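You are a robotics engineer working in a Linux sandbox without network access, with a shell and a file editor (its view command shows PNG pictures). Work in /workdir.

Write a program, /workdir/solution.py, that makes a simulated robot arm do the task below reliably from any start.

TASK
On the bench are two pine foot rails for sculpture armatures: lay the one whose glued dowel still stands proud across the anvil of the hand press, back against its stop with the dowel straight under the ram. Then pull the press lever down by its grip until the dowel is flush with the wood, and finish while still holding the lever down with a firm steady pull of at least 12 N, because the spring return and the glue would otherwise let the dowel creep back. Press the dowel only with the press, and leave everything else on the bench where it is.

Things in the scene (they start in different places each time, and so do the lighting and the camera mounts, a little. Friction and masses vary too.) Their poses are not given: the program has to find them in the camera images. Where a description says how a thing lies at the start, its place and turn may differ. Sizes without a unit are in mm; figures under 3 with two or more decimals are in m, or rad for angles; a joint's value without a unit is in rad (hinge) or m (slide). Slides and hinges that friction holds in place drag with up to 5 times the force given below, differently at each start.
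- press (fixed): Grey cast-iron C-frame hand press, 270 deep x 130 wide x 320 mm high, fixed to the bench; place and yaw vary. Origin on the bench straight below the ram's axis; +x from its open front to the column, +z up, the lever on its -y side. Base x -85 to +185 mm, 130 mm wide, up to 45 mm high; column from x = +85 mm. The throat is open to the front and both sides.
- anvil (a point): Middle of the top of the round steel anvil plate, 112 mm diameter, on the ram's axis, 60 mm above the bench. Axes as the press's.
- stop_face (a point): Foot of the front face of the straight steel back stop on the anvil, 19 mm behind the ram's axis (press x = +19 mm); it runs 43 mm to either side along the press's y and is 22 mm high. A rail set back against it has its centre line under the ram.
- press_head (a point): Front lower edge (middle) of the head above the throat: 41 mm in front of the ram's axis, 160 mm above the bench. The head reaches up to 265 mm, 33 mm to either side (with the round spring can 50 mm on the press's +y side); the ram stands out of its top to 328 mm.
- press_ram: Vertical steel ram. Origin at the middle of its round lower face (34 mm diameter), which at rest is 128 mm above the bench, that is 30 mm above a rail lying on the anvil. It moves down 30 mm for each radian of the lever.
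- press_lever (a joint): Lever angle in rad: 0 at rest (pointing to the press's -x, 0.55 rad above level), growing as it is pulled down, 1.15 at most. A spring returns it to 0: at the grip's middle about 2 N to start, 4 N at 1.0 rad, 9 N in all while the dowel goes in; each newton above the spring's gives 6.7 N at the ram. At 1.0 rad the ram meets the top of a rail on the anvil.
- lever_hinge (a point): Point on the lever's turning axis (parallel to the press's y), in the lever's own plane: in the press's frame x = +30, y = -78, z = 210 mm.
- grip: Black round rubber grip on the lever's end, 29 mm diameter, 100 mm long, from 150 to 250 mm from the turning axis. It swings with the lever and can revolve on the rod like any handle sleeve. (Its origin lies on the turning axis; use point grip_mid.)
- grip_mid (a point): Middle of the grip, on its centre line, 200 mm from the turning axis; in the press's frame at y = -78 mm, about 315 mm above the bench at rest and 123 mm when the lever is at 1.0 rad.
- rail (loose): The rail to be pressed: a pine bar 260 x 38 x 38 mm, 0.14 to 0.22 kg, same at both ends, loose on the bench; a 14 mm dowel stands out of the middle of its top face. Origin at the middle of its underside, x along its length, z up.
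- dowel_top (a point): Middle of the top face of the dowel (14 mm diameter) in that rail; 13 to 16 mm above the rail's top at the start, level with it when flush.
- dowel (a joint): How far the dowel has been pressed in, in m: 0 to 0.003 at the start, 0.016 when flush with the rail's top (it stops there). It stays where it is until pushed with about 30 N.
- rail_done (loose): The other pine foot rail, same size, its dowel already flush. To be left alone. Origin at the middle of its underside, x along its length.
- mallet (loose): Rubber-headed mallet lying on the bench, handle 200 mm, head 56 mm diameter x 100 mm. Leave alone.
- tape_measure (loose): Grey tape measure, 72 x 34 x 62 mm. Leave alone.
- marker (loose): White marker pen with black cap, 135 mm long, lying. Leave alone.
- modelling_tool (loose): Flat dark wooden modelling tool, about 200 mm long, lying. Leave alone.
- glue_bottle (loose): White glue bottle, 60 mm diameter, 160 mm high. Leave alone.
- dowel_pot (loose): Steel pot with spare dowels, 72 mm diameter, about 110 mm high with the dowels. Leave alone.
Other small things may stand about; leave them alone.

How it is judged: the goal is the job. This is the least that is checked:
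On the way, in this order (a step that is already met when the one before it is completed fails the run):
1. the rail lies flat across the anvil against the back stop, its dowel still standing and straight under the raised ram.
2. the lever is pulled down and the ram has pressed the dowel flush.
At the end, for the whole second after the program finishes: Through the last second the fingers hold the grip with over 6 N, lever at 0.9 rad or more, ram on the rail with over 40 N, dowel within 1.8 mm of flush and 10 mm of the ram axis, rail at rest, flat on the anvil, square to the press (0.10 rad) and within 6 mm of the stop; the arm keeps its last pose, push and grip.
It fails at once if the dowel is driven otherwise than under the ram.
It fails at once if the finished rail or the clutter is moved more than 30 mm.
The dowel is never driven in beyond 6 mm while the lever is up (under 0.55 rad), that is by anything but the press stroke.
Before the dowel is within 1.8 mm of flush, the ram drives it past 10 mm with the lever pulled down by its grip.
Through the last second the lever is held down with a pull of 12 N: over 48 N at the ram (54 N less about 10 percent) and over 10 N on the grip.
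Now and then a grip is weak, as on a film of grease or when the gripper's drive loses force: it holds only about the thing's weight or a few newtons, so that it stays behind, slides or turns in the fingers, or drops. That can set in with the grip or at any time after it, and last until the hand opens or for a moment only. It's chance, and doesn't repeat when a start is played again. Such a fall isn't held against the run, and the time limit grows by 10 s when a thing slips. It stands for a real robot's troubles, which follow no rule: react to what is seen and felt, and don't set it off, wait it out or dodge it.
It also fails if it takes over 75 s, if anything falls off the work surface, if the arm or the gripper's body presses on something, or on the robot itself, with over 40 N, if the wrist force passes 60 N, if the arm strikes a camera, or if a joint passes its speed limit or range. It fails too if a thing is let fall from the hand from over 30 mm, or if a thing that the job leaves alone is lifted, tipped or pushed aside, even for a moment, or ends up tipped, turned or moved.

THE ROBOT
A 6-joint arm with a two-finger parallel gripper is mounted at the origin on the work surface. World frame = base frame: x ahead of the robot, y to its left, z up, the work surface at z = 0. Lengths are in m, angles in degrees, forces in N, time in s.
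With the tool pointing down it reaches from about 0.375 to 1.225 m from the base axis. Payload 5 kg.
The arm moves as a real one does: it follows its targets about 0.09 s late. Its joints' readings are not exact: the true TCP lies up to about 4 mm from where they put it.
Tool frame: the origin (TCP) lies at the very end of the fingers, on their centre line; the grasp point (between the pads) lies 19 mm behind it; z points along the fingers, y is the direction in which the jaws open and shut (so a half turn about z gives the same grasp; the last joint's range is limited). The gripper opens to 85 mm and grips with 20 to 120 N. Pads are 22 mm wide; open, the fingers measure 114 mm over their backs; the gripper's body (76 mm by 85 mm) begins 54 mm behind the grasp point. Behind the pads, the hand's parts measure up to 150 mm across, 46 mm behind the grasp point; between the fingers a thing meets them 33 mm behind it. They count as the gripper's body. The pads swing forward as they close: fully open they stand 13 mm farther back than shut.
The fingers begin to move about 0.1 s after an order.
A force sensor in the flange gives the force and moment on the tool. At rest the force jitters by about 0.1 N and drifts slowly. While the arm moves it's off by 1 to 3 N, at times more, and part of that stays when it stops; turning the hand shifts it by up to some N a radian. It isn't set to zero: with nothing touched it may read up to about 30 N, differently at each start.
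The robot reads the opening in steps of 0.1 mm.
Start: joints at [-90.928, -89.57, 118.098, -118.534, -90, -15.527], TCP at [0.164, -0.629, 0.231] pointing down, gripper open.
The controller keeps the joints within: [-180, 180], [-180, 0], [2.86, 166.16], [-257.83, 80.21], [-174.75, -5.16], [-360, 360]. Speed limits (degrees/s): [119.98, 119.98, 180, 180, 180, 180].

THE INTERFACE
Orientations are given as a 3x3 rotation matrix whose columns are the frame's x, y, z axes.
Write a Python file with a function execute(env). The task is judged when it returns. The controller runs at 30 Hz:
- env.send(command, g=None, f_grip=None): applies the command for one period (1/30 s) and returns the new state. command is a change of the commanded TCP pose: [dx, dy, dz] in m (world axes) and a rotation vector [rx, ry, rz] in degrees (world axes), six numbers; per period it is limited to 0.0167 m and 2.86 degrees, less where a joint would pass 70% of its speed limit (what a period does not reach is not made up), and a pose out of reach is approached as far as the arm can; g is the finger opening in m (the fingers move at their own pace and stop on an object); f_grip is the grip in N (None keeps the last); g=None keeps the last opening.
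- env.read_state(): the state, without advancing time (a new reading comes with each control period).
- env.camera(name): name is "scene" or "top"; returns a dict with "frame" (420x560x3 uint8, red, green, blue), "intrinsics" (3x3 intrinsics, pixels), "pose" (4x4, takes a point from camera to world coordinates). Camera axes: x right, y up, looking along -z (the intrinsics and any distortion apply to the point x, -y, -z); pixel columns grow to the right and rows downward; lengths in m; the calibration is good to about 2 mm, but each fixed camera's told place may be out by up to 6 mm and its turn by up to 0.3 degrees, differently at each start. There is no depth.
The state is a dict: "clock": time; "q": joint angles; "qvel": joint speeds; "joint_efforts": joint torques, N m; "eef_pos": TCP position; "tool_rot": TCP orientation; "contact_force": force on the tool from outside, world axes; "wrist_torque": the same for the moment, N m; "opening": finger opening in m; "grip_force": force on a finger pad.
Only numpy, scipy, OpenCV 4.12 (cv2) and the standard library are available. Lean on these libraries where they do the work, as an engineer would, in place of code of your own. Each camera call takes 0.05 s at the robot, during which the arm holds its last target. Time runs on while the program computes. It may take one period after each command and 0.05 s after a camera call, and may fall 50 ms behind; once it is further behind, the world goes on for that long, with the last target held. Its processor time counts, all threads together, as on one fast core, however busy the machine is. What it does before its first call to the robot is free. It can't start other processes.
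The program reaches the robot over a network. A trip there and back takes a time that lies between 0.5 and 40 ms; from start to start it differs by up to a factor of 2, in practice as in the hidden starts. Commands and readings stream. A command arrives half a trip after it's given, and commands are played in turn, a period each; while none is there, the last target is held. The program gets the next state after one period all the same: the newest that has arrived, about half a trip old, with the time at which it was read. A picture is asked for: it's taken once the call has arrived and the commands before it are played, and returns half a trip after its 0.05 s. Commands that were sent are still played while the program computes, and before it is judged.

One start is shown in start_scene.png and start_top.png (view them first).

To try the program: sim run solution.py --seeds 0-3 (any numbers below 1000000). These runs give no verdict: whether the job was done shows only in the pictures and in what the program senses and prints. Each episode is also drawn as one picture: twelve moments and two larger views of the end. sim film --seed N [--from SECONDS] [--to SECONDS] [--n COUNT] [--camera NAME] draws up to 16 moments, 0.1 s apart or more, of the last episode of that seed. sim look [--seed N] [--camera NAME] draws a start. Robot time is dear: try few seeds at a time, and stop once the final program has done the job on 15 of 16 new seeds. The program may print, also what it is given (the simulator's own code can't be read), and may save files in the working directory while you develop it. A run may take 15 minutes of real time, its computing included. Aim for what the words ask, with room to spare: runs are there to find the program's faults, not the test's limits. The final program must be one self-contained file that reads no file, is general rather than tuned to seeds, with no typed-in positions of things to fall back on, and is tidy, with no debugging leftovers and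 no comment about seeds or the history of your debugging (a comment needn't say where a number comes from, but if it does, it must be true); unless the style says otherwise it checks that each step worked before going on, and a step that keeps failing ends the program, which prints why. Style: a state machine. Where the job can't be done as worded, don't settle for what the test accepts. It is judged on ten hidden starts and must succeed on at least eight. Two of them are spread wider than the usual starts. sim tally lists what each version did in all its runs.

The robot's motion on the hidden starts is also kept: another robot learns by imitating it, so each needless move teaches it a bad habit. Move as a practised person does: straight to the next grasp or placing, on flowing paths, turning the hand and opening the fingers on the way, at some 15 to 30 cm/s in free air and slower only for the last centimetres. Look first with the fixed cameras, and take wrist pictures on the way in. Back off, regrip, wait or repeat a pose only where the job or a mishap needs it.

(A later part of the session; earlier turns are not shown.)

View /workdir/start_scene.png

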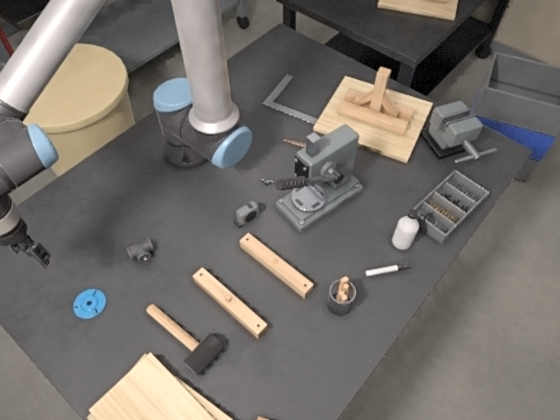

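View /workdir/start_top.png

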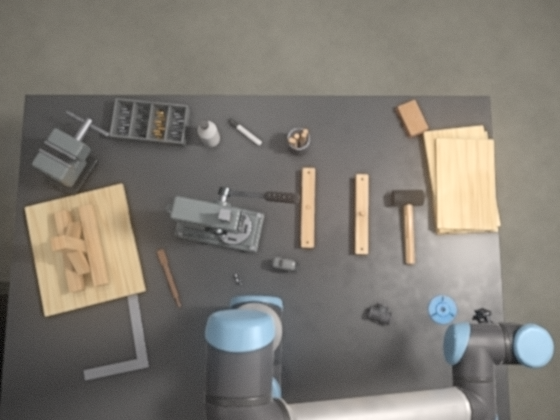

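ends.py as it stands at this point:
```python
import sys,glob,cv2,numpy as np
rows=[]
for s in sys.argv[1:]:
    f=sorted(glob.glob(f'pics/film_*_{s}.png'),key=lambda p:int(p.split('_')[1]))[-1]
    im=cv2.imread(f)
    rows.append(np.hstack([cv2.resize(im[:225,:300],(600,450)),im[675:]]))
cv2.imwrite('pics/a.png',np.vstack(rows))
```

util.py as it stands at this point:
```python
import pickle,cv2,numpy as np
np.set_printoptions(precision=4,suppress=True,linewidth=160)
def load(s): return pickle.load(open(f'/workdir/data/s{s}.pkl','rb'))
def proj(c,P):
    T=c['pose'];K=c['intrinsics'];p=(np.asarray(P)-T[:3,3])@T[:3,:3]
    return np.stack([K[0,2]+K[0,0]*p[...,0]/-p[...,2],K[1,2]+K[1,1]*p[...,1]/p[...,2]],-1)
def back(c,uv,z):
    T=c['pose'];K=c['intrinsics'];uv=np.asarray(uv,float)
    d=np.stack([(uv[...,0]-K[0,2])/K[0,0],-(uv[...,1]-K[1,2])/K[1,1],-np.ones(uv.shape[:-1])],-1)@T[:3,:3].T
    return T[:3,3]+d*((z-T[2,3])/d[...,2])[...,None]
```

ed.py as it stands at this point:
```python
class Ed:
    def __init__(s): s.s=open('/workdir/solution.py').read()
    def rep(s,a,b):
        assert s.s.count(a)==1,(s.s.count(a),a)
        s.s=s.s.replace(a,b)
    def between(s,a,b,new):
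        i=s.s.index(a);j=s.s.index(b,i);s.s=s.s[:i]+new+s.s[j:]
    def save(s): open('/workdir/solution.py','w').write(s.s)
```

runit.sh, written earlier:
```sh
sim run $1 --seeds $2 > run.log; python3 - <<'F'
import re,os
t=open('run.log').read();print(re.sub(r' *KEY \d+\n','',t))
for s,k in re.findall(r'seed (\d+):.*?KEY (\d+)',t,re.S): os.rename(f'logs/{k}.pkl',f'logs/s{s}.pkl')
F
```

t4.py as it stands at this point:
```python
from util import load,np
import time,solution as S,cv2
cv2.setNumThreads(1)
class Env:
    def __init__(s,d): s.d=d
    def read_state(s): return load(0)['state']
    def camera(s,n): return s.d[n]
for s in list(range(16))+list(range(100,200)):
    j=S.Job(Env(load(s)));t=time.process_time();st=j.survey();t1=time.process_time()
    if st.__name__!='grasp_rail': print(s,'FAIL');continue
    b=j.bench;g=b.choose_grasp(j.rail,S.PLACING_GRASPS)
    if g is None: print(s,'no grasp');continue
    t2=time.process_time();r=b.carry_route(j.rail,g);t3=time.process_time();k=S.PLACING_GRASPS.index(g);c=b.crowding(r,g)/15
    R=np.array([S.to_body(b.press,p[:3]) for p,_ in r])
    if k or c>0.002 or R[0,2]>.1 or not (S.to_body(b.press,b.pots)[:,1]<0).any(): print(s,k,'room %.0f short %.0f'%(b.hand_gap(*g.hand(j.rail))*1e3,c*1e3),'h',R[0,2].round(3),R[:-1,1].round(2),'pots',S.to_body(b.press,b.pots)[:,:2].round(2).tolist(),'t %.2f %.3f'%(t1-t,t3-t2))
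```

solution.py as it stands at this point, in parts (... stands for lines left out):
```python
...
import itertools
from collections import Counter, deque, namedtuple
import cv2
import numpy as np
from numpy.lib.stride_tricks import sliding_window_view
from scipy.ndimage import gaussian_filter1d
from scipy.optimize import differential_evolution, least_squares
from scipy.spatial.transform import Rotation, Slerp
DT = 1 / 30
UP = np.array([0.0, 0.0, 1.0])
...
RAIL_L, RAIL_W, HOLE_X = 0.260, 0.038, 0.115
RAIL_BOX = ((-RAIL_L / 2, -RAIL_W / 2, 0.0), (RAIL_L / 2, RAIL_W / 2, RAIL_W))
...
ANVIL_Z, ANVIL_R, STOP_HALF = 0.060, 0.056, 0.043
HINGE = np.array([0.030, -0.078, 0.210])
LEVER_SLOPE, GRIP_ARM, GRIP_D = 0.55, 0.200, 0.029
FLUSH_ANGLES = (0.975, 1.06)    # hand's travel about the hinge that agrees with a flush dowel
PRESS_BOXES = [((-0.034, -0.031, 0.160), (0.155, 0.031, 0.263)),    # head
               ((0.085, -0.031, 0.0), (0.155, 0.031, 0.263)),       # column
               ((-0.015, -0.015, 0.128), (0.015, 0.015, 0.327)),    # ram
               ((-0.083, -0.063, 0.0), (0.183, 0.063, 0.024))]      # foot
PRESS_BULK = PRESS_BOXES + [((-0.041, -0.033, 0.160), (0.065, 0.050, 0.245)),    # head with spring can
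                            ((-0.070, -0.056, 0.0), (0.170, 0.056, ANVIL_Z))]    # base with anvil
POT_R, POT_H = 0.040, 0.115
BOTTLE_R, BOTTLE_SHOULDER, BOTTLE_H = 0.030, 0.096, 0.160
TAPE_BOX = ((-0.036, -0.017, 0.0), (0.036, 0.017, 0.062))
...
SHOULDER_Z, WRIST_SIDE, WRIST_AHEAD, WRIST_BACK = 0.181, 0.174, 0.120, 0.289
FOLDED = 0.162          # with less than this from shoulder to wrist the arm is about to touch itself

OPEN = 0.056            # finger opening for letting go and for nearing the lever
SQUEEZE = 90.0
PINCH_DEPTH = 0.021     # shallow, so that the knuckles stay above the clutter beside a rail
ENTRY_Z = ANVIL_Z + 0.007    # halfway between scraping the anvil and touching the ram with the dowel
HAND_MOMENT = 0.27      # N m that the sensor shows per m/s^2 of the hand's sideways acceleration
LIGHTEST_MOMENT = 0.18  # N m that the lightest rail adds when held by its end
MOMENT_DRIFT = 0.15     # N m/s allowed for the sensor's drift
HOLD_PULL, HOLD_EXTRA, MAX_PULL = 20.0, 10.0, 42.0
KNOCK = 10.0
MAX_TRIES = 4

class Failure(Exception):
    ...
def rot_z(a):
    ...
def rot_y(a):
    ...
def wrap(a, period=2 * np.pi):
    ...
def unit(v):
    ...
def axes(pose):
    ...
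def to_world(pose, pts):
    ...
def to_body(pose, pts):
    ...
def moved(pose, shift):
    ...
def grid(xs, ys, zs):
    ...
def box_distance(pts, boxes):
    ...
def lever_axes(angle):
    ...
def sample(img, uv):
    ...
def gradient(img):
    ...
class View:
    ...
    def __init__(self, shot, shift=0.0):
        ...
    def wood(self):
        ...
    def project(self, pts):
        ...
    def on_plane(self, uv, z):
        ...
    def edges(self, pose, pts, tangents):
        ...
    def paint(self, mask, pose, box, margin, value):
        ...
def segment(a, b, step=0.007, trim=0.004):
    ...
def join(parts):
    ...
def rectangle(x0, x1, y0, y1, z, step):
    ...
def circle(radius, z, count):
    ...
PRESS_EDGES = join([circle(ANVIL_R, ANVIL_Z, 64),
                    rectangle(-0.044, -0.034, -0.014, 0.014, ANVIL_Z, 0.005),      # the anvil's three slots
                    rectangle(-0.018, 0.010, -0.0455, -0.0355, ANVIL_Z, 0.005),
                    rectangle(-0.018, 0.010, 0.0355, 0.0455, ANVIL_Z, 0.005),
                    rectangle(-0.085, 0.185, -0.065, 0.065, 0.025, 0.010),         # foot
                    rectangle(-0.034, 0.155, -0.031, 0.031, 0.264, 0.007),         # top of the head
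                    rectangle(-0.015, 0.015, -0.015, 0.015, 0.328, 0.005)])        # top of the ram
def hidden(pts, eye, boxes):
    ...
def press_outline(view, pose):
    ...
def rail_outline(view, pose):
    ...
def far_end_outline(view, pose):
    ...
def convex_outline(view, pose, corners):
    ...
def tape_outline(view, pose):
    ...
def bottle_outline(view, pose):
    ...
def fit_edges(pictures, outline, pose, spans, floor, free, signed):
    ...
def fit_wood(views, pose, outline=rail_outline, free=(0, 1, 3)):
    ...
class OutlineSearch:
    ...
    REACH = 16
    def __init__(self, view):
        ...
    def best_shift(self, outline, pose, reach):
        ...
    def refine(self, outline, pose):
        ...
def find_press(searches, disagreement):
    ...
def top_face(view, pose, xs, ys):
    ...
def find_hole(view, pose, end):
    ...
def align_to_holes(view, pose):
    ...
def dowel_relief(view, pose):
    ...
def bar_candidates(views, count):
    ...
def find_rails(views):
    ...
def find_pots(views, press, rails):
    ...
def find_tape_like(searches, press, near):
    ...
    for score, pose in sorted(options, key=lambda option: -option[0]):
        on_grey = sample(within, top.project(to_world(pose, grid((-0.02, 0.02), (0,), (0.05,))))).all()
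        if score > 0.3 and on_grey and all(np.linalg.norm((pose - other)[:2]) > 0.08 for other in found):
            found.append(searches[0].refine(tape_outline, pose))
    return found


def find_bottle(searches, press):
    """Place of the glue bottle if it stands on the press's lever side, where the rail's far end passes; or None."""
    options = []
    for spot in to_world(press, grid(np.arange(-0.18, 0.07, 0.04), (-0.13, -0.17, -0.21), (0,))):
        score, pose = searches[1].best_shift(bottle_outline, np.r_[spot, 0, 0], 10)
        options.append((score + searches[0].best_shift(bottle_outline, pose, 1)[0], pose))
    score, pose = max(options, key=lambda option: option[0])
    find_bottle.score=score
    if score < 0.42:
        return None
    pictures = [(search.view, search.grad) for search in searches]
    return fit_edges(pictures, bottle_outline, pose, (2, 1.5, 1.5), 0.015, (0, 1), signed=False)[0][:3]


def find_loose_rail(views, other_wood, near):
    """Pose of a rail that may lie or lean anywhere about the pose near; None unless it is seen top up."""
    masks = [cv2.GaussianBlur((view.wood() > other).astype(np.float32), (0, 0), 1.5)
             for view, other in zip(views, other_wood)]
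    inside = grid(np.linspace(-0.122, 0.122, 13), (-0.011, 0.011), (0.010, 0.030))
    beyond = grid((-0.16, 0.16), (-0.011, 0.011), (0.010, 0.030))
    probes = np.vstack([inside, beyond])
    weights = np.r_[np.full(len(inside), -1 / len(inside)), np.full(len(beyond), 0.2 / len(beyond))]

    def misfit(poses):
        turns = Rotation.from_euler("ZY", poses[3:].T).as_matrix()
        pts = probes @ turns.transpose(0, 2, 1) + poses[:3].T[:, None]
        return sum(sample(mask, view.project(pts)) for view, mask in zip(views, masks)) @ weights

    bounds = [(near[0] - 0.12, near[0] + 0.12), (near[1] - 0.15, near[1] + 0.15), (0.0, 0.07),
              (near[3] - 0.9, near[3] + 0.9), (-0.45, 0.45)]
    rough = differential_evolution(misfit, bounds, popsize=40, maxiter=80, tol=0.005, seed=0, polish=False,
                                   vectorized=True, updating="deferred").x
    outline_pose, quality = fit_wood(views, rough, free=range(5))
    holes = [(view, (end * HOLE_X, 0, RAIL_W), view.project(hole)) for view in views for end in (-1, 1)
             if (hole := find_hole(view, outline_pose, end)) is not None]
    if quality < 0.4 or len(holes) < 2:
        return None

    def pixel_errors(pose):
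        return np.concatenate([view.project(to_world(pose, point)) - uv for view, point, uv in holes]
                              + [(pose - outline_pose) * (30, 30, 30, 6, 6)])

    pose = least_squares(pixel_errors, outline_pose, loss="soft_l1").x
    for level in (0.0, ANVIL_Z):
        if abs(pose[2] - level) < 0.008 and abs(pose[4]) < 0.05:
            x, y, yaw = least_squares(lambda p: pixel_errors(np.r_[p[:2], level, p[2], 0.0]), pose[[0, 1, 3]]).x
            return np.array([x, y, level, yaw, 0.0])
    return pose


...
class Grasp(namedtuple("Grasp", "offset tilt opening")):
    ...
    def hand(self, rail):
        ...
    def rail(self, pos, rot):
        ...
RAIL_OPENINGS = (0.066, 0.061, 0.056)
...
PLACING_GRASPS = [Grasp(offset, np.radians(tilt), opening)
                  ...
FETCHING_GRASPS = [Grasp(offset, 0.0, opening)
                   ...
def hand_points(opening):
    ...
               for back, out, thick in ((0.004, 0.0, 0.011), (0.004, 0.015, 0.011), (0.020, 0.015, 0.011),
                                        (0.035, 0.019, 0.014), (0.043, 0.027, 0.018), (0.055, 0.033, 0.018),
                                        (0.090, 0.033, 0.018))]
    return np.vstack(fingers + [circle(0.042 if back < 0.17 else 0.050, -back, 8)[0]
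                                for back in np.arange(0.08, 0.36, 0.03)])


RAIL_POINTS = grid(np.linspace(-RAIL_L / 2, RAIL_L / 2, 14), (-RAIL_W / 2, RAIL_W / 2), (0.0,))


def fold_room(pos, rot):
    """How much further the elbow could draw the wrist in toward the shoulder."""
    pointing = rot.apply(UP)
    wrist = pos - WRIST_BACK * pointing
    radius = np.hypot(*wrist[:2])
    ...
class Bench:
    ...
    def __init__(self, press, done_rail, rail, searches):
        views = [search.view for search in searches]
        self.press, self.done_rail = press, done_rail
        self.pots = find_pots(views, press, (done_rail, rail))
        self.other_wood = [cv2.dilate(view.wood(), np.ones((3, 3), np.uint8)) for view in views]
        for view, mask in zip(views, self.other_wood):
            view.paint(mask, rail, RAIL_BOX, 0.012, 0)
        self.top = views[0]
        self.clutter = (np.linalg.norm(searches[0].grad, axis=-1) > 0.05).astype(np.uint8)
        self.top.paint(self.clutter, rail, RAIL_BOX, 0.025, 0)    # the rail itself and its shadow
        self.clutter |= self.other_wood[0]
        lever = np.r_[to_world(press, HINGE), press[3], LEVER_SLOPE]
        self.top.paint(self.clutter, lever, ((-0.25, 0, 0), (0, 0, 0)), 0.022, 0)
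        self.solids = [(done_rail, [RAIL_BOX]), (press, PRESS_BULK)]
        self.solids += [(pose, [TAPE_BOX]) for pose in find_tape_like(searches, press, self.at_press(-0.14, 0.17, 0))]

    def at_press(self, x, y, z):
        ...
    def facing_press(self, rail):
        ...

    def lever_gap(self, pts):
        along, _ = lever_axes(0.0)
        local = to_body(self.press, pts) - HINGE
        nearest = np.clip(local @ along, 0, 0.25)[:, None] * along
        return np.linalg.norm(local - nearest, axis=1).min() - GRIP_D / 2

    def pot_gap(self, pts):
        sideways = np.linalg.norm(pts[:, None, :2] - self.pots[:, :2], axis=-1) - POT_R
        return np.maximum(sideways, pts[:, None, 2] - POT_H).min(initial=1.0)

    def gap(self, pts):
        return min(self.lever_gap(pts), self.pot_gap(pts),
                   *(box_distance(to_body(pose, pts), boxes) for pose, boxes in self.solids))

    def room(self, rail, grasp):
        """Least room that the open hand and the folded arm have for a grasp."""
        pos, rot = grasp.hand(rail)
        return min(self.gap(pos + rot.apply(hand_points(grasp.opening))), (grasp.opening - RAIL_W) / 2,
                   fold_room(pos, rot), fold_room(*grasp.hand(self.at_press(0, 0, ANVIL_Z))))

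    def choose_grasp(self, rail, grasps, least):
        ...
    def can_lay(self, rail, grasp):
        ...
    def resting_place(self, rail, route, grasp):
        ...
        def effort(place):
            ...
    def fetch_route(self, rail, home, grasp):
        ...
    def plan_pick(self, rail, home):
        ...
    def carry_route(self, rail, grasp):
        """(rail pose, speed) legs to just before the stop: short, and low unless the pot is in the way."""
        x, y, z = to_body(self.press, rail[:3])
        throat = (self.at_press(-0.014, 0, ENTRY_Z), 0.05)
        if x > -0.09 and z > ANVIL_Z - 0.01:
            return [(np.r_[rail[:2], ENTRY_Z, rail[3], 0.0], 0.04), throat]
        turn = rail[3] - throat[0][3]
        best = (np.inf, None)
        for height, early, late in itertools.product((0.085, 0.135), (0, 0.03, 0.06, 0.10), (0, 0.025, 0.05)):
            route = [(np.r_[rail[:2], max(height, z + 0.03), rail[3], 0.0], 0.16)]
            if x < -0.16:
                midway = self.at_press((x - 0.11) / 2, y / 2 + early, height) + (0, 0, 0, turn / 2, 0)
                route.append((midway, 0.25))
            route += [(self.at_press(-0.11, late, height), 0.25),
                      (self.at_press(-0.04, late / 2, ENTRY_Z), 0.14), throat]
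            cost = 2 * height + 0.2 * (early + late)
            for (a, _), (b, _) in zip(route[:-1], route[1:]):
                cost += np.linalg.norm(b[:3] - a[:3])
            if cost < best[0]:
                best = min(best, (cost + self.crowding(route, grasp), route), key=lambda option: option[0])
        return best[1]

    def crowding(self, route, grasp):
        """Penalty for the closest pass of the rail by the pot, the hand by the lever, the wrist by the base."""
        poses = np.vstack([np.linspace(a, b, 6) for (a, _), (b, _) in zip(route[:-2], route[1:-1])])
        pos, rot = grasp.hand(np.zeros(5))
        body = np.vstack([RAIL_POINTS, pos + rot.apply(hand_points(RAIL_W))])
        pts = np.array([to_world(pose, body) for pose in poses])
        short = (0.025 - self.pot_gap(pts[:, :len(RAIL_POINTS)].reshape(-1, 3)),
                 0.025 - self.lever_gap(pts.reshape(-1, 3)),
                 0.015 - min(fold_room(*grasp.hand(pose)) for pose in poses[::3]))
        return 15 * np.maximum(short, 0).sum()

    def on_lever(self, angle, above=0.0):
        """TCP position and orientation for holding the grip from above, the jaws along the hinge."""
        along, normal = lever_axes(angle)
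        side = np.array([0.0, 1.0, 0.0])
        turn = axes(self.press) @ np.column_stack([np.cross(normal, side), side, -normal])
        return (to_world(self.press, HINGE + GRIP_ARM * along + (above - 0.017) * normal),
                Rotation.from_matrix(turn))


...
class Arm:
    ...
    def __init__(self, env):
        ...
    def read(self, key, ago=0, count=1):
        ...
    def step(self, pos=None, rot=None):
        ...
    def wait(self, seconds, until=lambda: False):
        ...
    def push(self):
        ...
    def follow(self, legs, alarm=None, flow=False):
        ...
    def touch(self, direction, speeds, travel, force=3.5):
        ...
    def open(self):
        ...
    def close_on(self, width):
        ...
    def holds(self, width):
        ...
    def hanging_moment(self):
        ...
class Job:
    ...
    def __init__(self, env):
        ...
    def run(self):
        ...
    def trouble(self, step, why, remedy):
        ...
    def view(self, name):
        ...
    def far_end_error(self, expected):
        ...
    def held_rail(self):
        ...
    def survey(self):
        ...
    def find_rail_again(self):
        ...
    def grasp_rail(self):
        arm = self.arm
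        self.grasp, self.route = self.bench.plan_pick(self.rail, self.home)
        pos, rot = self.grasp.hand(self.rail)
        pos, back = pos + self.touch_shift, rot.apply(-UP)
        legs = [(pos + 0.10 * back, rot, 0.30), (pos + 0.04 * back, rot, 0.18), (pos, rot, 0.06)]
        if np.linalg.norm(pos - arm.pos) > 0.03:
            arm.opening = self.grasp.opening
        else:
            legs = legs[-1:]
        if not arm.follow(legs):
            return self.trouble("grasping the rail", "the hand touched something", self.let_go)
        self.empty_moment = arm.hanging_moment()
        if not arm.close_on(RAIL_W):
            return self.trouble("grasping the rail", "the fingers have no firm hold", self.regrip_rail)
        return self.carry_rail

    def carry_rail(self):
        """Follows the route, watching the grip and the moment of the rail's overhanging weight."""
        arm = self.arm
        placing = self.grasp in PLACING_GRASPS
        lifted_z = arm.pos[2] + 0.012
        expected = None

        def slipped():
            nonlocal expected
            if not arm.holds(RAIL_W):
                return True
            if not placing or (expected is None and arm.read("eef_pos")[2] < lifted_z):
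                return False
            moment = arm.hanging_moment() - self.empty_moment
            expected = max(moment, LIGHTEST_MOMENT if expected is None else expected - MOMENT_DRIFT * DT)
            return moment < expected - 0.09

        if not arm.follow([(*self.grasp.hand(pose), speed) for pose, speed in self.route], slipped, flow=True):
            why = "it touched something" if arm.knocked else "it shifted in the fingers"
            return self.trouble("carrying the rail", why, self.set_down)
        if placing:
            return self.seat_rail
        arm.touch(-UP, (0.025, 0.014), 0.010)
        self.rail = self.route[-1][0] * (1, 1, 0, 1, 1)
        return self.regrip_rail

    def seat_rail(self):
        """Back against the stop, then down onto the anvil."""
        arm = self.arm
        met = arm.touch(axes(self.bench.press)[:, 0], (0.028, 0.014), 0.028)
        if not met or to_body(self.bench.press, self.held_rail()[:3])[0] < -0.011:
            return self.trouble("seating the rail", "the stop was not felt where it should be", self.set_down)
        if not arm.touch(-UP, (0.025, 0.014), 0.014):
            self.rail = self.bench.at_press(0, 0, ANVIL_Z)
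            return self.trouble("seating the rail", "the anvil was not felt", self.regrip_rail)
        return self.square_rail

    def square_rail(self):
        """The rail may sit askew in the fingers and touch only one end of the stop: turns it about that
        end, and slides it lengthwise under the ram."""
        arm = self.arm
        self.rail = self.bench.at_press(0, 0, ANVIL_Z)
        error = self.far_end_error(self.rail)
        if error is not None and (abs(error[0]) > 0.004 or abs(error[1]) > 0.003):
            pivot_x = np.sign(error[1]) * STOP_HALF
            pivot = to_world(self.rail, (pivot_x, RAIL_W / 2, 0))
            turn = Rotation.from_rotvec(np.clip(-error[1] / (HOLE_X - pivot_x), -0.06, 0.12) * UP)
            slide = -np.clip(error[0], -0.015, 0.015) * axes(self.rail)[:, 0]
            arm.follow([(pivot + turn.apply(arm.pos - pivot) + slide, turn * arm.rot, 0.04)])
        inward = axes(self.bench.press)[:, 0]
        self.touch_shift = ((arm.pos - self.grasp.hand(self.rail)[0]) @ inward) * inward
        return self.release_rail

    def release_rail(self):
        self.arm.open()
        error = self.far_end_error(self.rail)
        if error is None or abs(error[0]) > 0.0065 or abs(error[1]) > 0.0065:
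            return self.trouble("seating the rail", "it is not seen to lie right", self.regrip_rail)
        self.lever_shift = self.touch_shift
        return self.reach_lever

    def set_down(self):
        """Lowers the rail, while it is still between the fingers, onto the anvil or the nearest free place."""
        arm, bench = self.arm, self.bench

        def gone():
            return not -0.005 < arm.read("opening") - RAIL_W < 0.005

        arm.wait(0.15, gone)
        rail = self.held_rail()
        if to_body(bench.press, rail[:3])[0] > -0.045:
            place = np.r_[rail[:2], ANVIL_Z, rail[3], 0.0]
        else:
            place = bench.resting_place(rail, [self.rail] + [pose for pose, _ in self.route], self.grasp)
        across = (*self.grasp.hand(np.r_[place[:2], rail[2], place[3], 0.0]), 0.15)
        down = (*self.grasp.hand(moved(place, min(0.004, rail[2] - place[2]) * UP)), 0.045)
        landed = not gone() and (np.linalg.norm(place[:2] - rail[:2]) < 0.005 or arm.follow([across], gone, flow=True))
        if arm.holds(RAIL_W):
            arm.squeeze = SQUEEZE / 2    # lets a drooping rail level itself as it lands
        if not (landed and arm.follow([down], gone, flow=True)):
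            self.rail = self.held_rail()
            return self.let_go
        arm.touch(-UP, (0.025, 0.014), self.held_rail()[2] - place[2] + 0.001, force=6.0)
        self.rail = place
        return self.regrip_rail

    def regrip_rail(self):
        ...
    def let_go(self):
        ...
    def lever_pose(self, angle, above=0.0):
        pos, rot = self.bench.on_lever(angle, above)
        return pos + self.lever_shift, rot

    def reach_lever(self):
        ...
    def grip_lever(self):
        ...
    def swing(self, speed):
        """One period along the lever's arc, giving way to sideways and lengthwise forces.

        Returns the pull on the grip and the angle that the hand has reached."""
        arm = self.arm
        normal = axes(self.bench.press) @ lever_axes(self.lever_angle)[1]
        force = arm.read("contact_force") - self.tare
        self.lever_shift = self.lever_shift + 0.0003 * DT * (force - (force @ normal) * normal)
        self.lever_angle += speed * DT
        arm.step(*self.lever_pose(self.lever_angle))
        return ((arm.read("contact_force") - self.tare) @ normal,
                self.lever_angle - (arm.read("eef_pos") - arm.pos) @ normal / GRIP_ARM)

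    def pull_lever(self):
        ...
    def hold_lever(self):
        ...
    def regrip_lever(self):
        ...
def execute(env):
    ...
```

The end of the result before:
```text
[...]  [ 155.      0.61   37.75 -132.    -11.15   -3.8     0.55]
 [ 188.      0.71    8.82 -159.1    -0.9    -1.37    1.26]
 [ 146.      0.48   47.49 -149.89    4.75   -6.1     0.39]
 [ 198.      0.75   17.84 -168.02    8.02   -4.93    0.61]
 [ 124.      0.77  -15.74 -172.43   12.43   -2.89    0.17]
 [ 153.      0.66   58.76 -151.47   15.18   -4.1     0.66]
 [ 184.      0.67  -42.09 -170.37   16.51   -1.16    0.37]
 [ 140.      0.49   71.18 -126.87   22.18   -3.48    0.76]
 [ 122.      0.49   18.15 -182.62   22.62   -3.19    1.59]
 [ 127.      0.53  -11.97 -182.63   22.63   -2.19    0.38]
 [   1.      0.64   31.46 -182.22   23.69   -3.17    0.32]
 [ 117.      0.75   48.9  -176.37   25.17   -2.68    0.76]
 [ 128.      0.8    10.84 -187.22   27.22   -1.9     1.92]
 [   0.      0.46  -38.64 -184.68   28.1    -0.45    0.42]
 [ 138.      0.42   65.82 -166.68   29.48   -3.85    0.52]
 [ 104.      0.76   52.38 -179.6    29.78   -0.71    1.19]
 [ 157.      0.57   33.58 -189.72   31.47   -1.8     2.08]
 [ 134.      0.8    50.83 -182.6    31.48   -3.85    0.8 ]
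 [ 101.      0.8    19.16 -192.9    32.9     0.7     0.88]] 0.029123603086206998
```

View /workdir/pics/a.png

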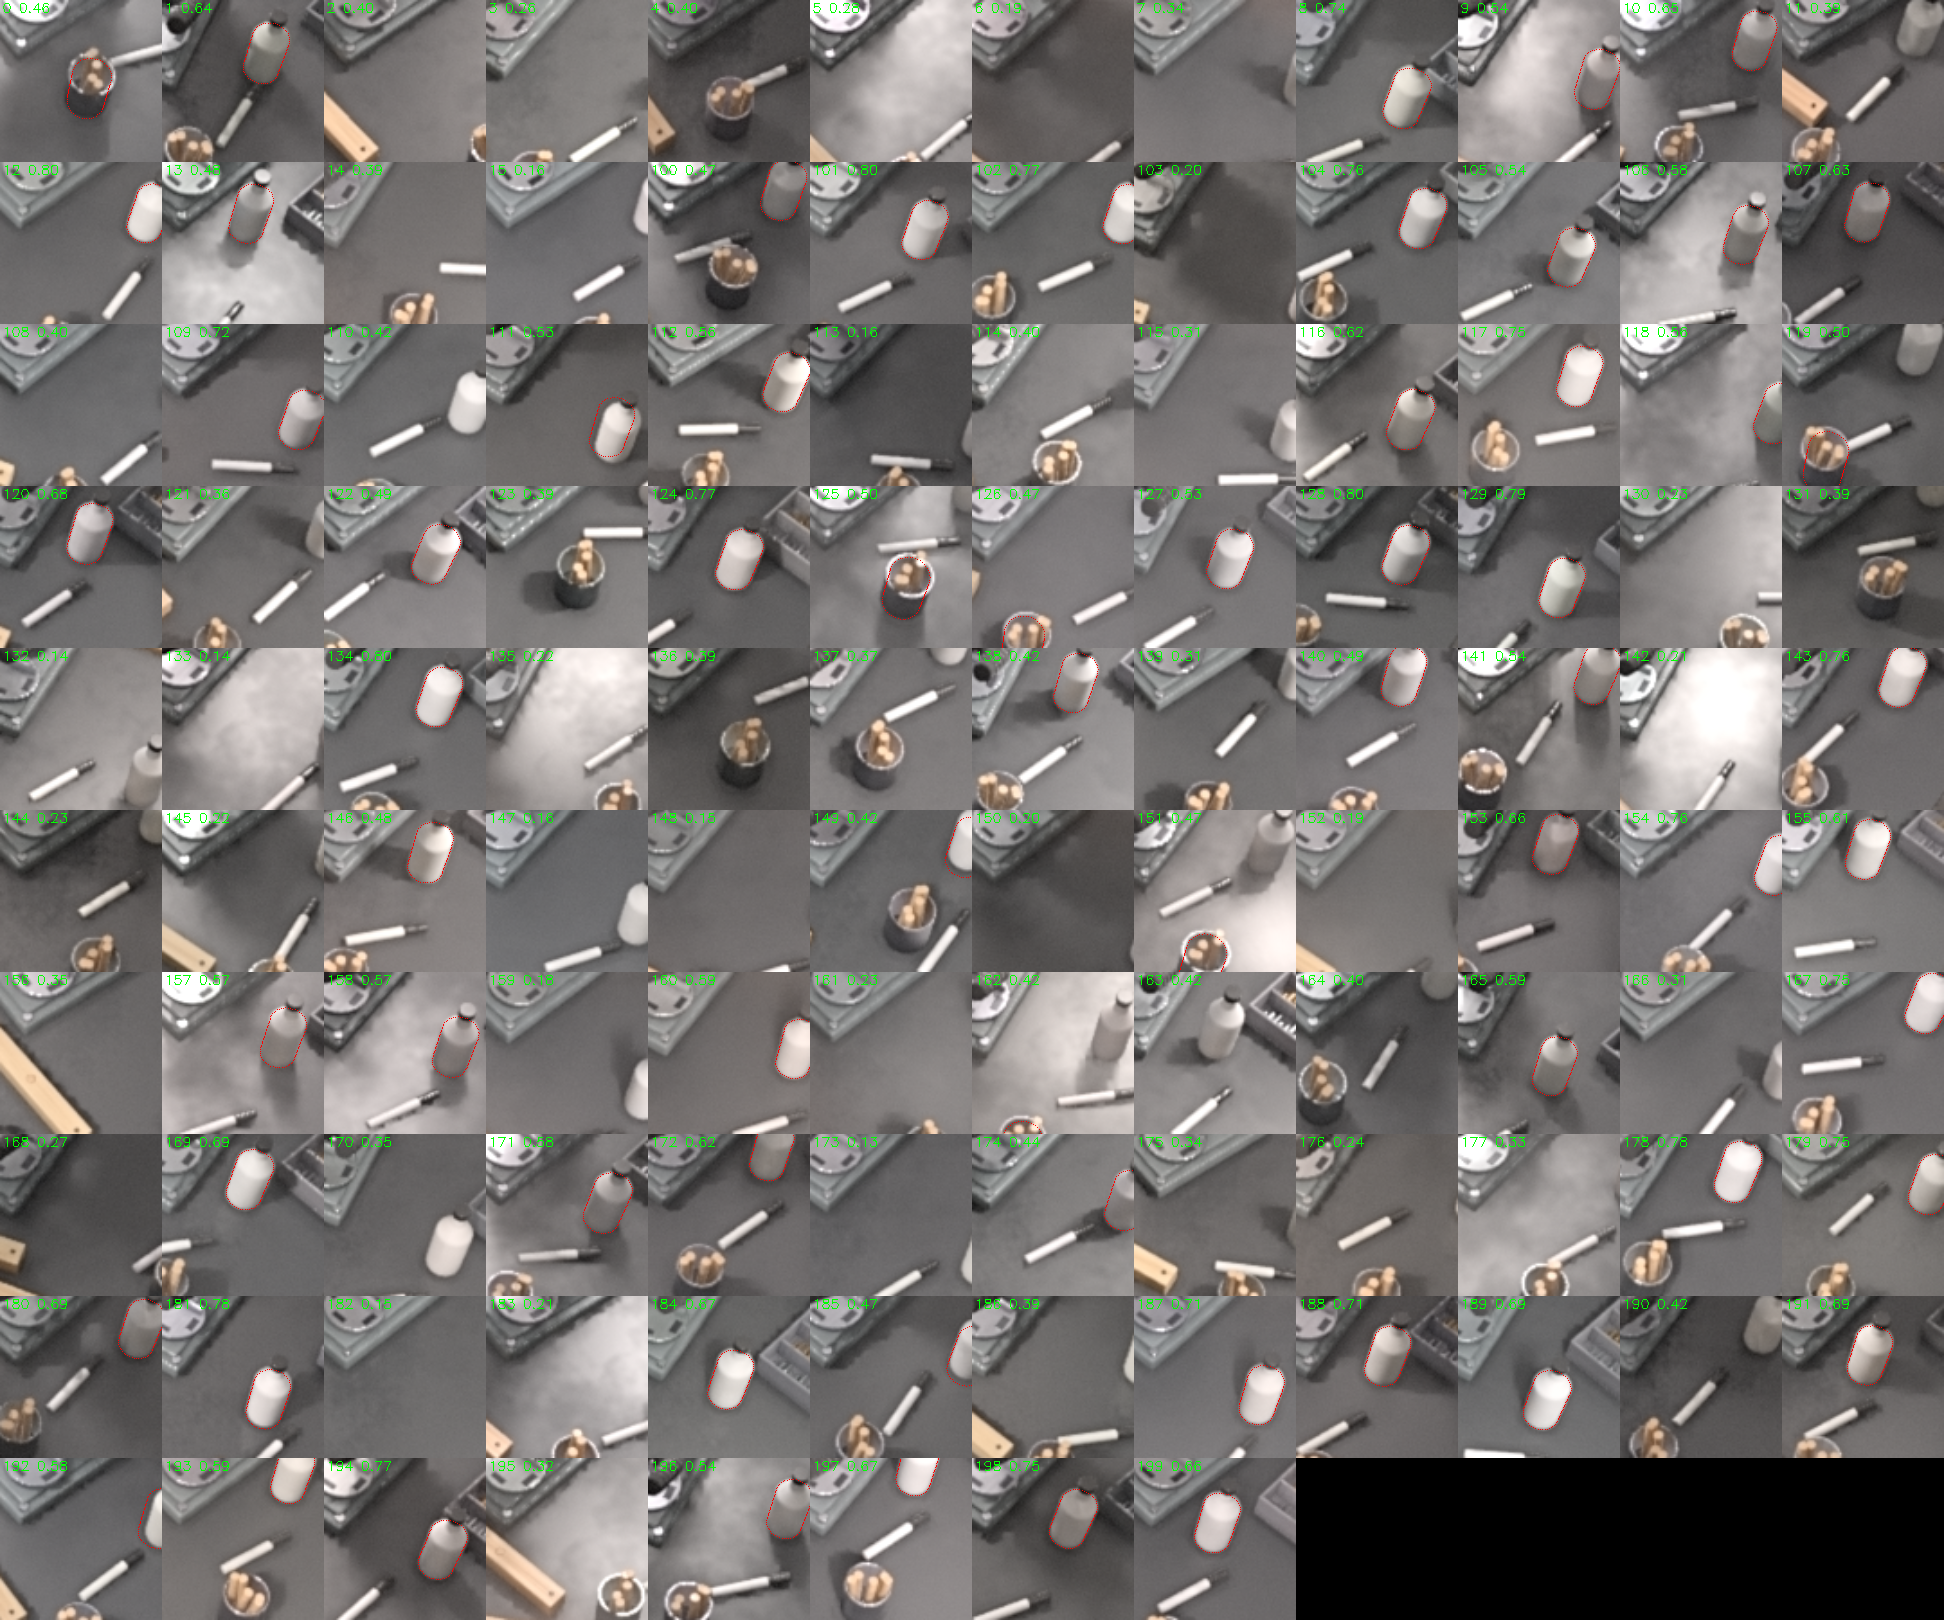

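```bash
cd /workdir && cat v18.py logwrap.py > dev.py; bash runit.sh dev.py 191; sim tally | tail -2; python3 ends.py 191
```

View /workdir/pics/a.png

```text
seed 191: ran (17.12 s, 0.38 s of it while the program computed)
  peaks (forces smoothed over 0.04 s; joint_speed as a share of its limit): {'wrist_N': 22.01, 'joint_speed': 0.45}
  printed:
    far end [-1.3 -0.3]
    far end [-1.4 -1.1]
    Dowel flush: lever held at 1.00 rad with 19 N
    survey 0.0, grasp_rail 0.0, carry_rail 4.5, seat_rail 6.9, square_rail 8.4, release_rail 8.4, reach_lever 8.7, grip_lever 11.7, pull_lever 12.6, hold_lever 14.8
    grasp [0.1   0.14  0.066] route z [0.085] shift [ 1.5 -3.   0.2] drag 10.3
seed 191 drawn, picture: /workdir/pics/film_53_191.png
1 run

version 19, dev.py: 1 runs, on seeds 191; peak wrist force 22 N, highest fall 0 mm, largest shift of a thing to be left alone 26 mm
The program as it stands hasn't run.
```

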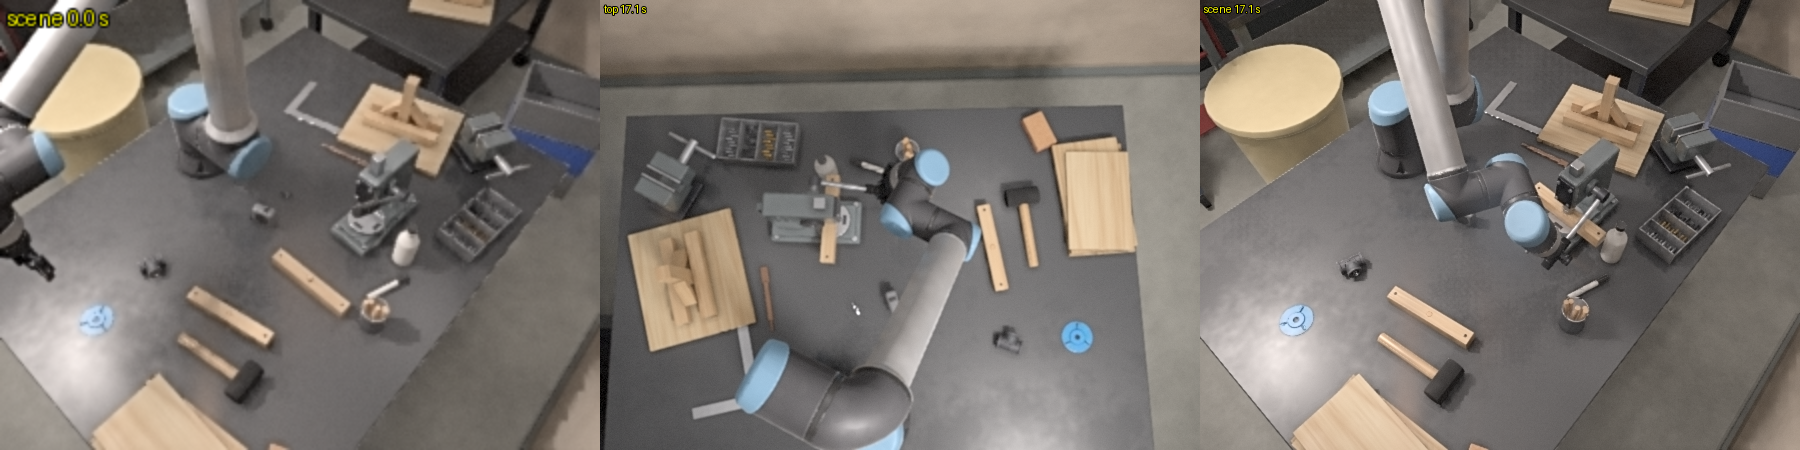

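```bash
cd /workdir && cat > t13.py <<'E'
from util import *
import solution as S,sys,time,pickle
from solution import *
exec(open('t4.py').read().split('for s in')[0].split('cv2.setNumThreads(1)')[1])
cv2.setNumThreads(1);D=[];T=[]
def mk(r,h): return lambda view,pose: convex_outline(view,pose,np.vstack([circle(r,z,24)[0] for z in (0.002,h)]))
for s in list(range(16))+list(range(100,200)):
    j=S.Job(Env(load(s)));j.survey();se=[OutlineSearch(j.view(n)) for n in ('top','scene')];b=j.bench
    g,r=b.plan_pick(j.rail,j.home)
    if g not in PLACING_GRASPS: r=b.carry_route(r[-1][0],PLACING_GRASPS[0])
    route=[j.rail]+[q for q,_ in r]+[b.at_press(0,0,.06)]
    pts=np.vstack([S.to_world(q,S.RAIL_POINTS) for u,v in zip(route[:-1],route[1:]) for q in np.linspace(u,v,15)])
    hp=np.vstack([pos+rot.apply(S.hand_points(.03)) for pos,rot in (b.on_lever(t) for t in np.linspace(.5,1.02,6))])
    best=[]
    for p in b.pots:
        o=mk(.036,.08);sc,q=se[1].best_shift(o,np.r_[p[:2],0,0,0],12);sc+=se[0].best_shift(o,q,1)[0];best.append((sc,q,p))
    if not best: print(s,'none');continue
    sc,q,p=max(best,key=lambda t:t[0])
    if s<5:
        G={(r,h):sum(k.best_shift(mk(r,h),q,4)[0] for k in se) for r in (.034,.036,.038) for h in np.arange(.06,.11,.005).round(3)};print(sorted(G,key=G.get)[-3:])
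    gp=lambda P:np.maximum(np.linalg.norm(P[:,:2]-q[:2],axis=1)-.036,P[:,2]-.11).min()*1e3
    D.append((s,len(b.pots),sc,np.linalg.norm(q[:2]-p[:2])*1e3,*to_body(b.press,q[:3])[:2]*1e3,gp(to_world(route[-1],RAIL_POINTS)),gp(pts),gp(hp)))
D=np.array(D);np.set_printoptions(precision=2)
for k in (6,7,8): print(D[np.argsort(D[:,k])][:7],'\n')
print(D.min(0),D.max(0),D.mean(0),sep='\n')
E
python3 t13.py
```

```text
[(0.038, np.float64(0.06)), (0.036, np.float64(0.065)), (0.038, np.float64(0.065))]
[(0.034, np.float64(0.06)), (0.036, np.float64(0.09)), (0.036, np.float64(0.095))]
[(0.034, np.float64(0.07)), (0.034, np.float64(0.065)), (0.034, np.float64(0.06))]
[(0.036, np.float64(0.07)), (0.034, np.float64(0.085)), (0.036, np.float64(0.08))]
[(0.034, np.float64(0.1)), (0.034, np.float64(0.09)), (0.034, np.float64(0.095))]
[[   0.      1.      0.54    4.4   -35.96 -179.81   16.62   13.9    84.42]
 [ 123.      1.      0.47    5.65  -38.59 -187.93   25.16   22.2    87.41]
 [ 125.      1.      0.6     3.91  -45.68 -204.33   42.97   38.33   93.56]
 [ 131.      1.      0.47    3.17  -40.42 -209.58   46.41   43.58  100.97]
 [ 136.      1.      0.51    0.    -53.16 -208.01   49.16   44.57   90.49]
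 [   4.      1.      0.45    2.84  -70.89 -199.79   50.97   33.79   71.8 ]
 [ 137.      1.      0.35    3.07  -94.95 -175.92   52.75   40.04   40.76]] 

[[ 146.      1.      0.16   36.82 -202.22 -175.39  152.76    9.55   25.22]
 [   0.      1.      0.54    4.4   -35.96 -179.81   16.62   13.9    84.42]
 [ 189.      1.      0.23   34.07 -276.2  -140.01  221.4    18.11   51.63]
 [ 169.      1.      0.26   38.12 -197.34 -124.41  142.43   20.      7.12]
 [ 164.      1.      0.47    9.09 -153.83 -157.63  101.63   21.14   13.66]
 [ 123.      1.      0.47    5.65  -38.59 -187.93   25.16   22.2    87.41]
 [ 197.      1.      0.44    6.46 -142.56 -187.06  100.1    22.65   33.31]] 

[[ 178.      1.      0.46   10.94 -176.25 -138.91  121.5    31.42    3.14]
 [ 169.      1.      0.26   38.12 -197.34 -124.41  142.43   20.      7.12]
 [ 143.      1.      0.43    6.45 -191.96 -143.59  137.49   33.51   12.18]
 [ 164.      1.      0.47    9.09 -153.83 -157.63  101.63   21.14   13.66]
 [ 138.      1.      0.35    4.33 -202.55 -141.94  147.94   31.22   16.6 ]
 [   1.      1.      0.49    4.25 -206.26 -137.07  151.39   41.61   16.64]
 [ 180.      1.      0.41    2.83 -184.48 -162.23  132.59   34.13   19.13]] 

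[   0.      1.      0.16    0.   -378.54 -386.56   16.62    9.55    3.14]
[ 199.      2.      0.62   40.5    39.66 -104.23  353.25  187.82  258.5 ]
[ 129.91    1.03    0.47    6.8  -199.04 -233.61  186.06   73.24   94.82]
```

```bash
cd /workdir && python3 - <<'E'
from ed import Ed
e=Ed()
e.between('def find_bottle(','def find_loose_rail(','''def find_bottle_like(searches, press):
    """Places of things shaped like the glue bottle on the press's lever side, where the rail's far end passes."""
    options = []
    for spot in to_world(press, grid(np.arange(-0.14, 0.07, 0.04), (-0.13, -0.17, -0.20), (0,))):
        score, pose = searches[1].best_shift(bottle_outline, np.r_[spot, 0, 0], 10)
        options.append((score + searches[0].best_shift(bottle_outline, pose, 1)[0], pose))
    pictures = [(search.view, search.grad) for search in searches]
    found = []
    for score, pose in sorted(options, key=lambda option: -option[0]):
        if score > BT and all(np.linalg.norm(pose[:3] - other) > 0.06 for other in found):
            SC.append(score)
            found.append(fit_edges(pictures, bottle_outline, pose, (2, 1.5, 1.5), 0.015, (0, 1), signed=False)[0][:3])
    return found


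''')
e.rep('''RAIL_POINTS = grid(np.linspace(-RAIL_L / 2, RAIL_L / 2, 14), (-RAIL_W / 2, RAIL_W / 2), (0.0,))
''','''RAIL_POINTS = np.vstack([grid(np.linspace(-RAIL_L / 2, RAIL_L / 2, 14), (-RAIL_W / 2, RAIL_W / 2), (0.0,)),
                         grid((RAIL_L / 2,), (-RAIL_W / 4, 0.0, RAIL_W / 4), (0.0,))])
''')
e.rep('''        self.pots = find_pots(views, press, (done_rail, rail))
''','''        self.posts = np.reshape([(x, y, POT_R, POT_H) for x, y, _ in find_pots(views, press, (done_rail, rail))]
                                + [(x, y, BOTTLE_R, BOTTLE_H) for x, y, _ in find_bottle_like(searches, press)],
                                (-1, 4))
        self.seat_y, self.entry_y = self.plan_seat()
        self.seat = self.at_press(0, self.seat_y, ANVIL_Z)
        self.grip_arm = self.plan_pull()
''')
e.rep('''    def pot_gap(self, pts):
        sideways = np.linalg.norm(pts[:, None, :2] - self.pots[:, :2], axis=-1) - POT_R
        return np.maximum(sideways, pts[:, None, 2] - POT_H).min(initial=1.0)
''','''    def post_gap(self, pts):
        """Least distance to the upright round things, the pot and the bottle."""
        sideways = np.linalg.norm(pts[:, None, :2] - self.posts[:, :2], axis=-1) - self.posts[:, 2]
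        return np.maximum(sideways, pts[:, None, 2] - self.posts[:, 3]).min(initial=1.0)

    def plan_seat(self):
        """How far along the stop the rail is to lie, and to come in, to keep its far end off the bottle."""
        def gap(x, y):
            return self.post_gap(to_world(self.at_press(x, y, ANVIL_Z), RAIL_POINTS))

        if gap(0, OFF_CENTRE) < 0:
            raise Failure("something stands where the rail's end must lie for the dowel to be under the ram, "
                          "and it is not to be moved")
        shifts = np.arange(0, 0.05, 0.001)
        seat = next(y for y in shifts if gap(0, y) > 0.005 or y >= OFF_CENTRE)
        return seat, next((y for y in shifts if min(gap(x, y) for x in (-0.04, -0.02, 0)) > 0.010), shifts[-1])

    def plan_pull(self):
        """How far from the hinge to hold the grip: at its middle, unless the fingers would come down by the pot."""
        pos, rot = self.on_lever(1.0, GRIP_ARM)
        return GRIP_ARM if self.post_gap(pos + rot.apply(hand_points(GRIP_D))) > 0.015 else GRIP_ARM - 0.025
''')
e.rep("return min(self.lever_gap(pts), self.pot_gap(pts),","return min(self.lever_gap(pts), self.post_gap(pts),")
e.rep("short = (0.025 - self.pot_gap(","short = (0.025 - self.post_gap(")
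e.rep('''"""Penalty for the closest pass of the rail by the pot, the hand by the lever, the wrist by the base."""''','''"""Penalty for the closest pass of the rail by a post, the hand by the lever, the wrist by the base."""''')
e.rep("fold_room(*grasp.hand(self.at_press(0, 0, ANVIL_Z))))","fold_room(*grasp.hand(self.seat)))")
e.rep("throat = (self.at_press(-0.014, 0, ENTRY_Z), 0.05)","throat = (self.at_press(-0.014, self.entry_y, ENTRY_Z), 0.05)")
e.rep('''            route += [(self.at_press(-0.11, late, height), 0.25),
                      (self.at_press(-0.04, late / 2, ENTRY_Z), 0.14), throat]''','''            route += [(self.at_press(-0.11, self.entry_y + late, height), 0.25),
                      (self.at_press(-0.04, self.entry_y + late / 2, ENTRY_Z), 0.14), throat]''')
e.rep("def on_lever(self, angle, above=0.0):","def on_lever(self, angle, grip_arm, above=0.0):")
e.rep("HINGE + GRIP_ARM * along + (above","HINGE + grip_arm * along + (above")
e.rep("self.bench.on_lever(angle, above)","self.bench.on_lever(angle, self.bench.grip_arm, above)")
e.rep("@ normal / GRIP_ARM)","@ normal / self.bench.grip_arm)")
e.rep('''HAND_MOMENT =''','''OFF_CENTRE = 0.008      # the most that still leaves the whole dowel well under the ram's face
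HAND_MOMENT =''')
e.rep('''            self.rail = self.bench.at_press(0, 0, ANVIL_Z)
            return self.trouble("seating the rail", "the anvil''','''            self.rail = self.bench.at_press(0, self.bench.entry_y, ANVIL_Z)
            return self.trouble("seating the rail", "the anvil''')
e.between('''        arm = self.arm
        self.rail = self.bench.at_press(0, 0, ANVIL_Z)''','''        self.touch_shift = ((''','''        arm, bench = self.arm, self.bench
        self.rail = bench.seat
        error = self.far_end_error(bench.at_press(0, bench.entry_y, ANVIL_Z))
        along, across = (0.0, 0.0) if error is None else error[:2]
        if bench.entry_y > 0 or abs(along) > 0.004 or abs(across) > 0.003:
            pivot_x = np.sign(across) * STOP_HALF
            pivot = to_world(self.rail, (pivot_x, RAIL_W / 2, 0))
            turn = Rotation.from_rotvec(np.clip(-across / (HOLE_X - pivot_x), -0.06, 0.12) * UP)
            slide = (bench.entry_y - bench.seat_y - np.clip(along, -0.015, 0.015)) * axes(self.rail)[:, 0]
            arm.follow([(pivot + turn.apply(arm.pos - pivot) + slide, turn * arm.rot, 0.04)])
        inward = axes(bench.press)[:, 0]
''')
e.rep('''        if error is None or abs(error[0]) > 0.0065 or abs(error[1]) > 0.0065:
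''','''        aside = self.bench.seat_y
        if error is None or abs(error[0] - aside) > max(0.0065, aside + 0.0015) or abs(error[1]) > 0.0065:
''')
e.save()
E
cat > t14.py <<'E'
from util import *
import solution as S,v18 as O,sys,time
exec(open('t4.py').read().split('for s in')[0].split('cv2.setNumThreads(1)')[1])
cv2.setNumThreads(1);S.BT=0.25
for s in list(range(16))+list(range(100,200)):
    j=O.Job(Env(load(s)));j.survey();se=[O.OutlineSearch(j.view(n)) for n in ('top','scene')];b=j.bench;S.SC=[]
    for p,sc in zip(S.find_bottle_like(se,b.press),S.SC):
        q=S.to_body(b.press,p);gap=np.hypot(max(q[0]-.019,-.13-q[0],0),max(-.13-q[1],0))-.03
        if gap<0.02: print(s,round(sc,2),(q[:2]*1e3).round(),round(gap*1e3,1),'pot' if len(b.pots) and np.linalg.norm(b.pots[:,:2]-p[:2],axis=1).min()<.04 else '')
E
python3 t14.py | sort -k2 -n
```

```text
122 0.25 [  28. -111.] -21.1 
188 0.25 [ -29. -107.] -30.0 
192 0.25 [-149.  -89.] -11.1 
196 0.25 [-164. -152.] 10.7 pot
107 0.26 [-38. -98.] -30.0 
180 0.26 [ -53. -121.] -30.0 
184 0.26 [ -44. -110.] -30.0 
105 0.27 [ -56. -169.] 9.4 
128 0.28 [  22. -118.] -26.7 
138 0.28 [  15. -106.] -30.0 
156 0.28 [-140.  -89.] -20.0 
104 0.29 [  32. -122.] -16.6 
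124 0.29 [ -28. -113.] -30.0 
178 0.29 [  61. -120.] 11.7 
156 0.3 [-137. -177.] 17.1 
1 0.31 [-169. -139.] 10.1 
112 0.32 [  39. -131.] -10.0 
117 0.32 [  23. -122.] -26.2 
127 0.32 [   7. -119.] -30.0 
143 0.33 [-156. -145.] 0.5 
163 0.33 [ -35. -106.] -30.0 
178 0.34 [-163. -152.] 9.6 pot
137 0.37 [-100. -177.] 16.9 pot
164 0.4 [-159. -160.] 11.9 pot
163 0.42 [  11. -156.] -4.0 
13 0.48 [  14. -135.] -25.4 
146 0.48 [  47. -150.] 4.7 
155 0.61 [  38. -132.] -11.1 
107 0.63 [  19. -143.] -16.9 
153 0.66 [  59. -151.] 15.2 
199 0.66 [ -16. -146.] -14.0 
184 0.67 [ -42. -170.] 10.4 
120 0.68 [  28. -145.] -12.6 
169 0.69 [  28. -142.] -14.8 
191 0.69 [   1. -147.] -12.5 
188 0.71 [   9. -159.] -0.9 
198 0.75 [  18. -168.] 8.0 
124 0.77 [ -16. -172.] 12.4
```

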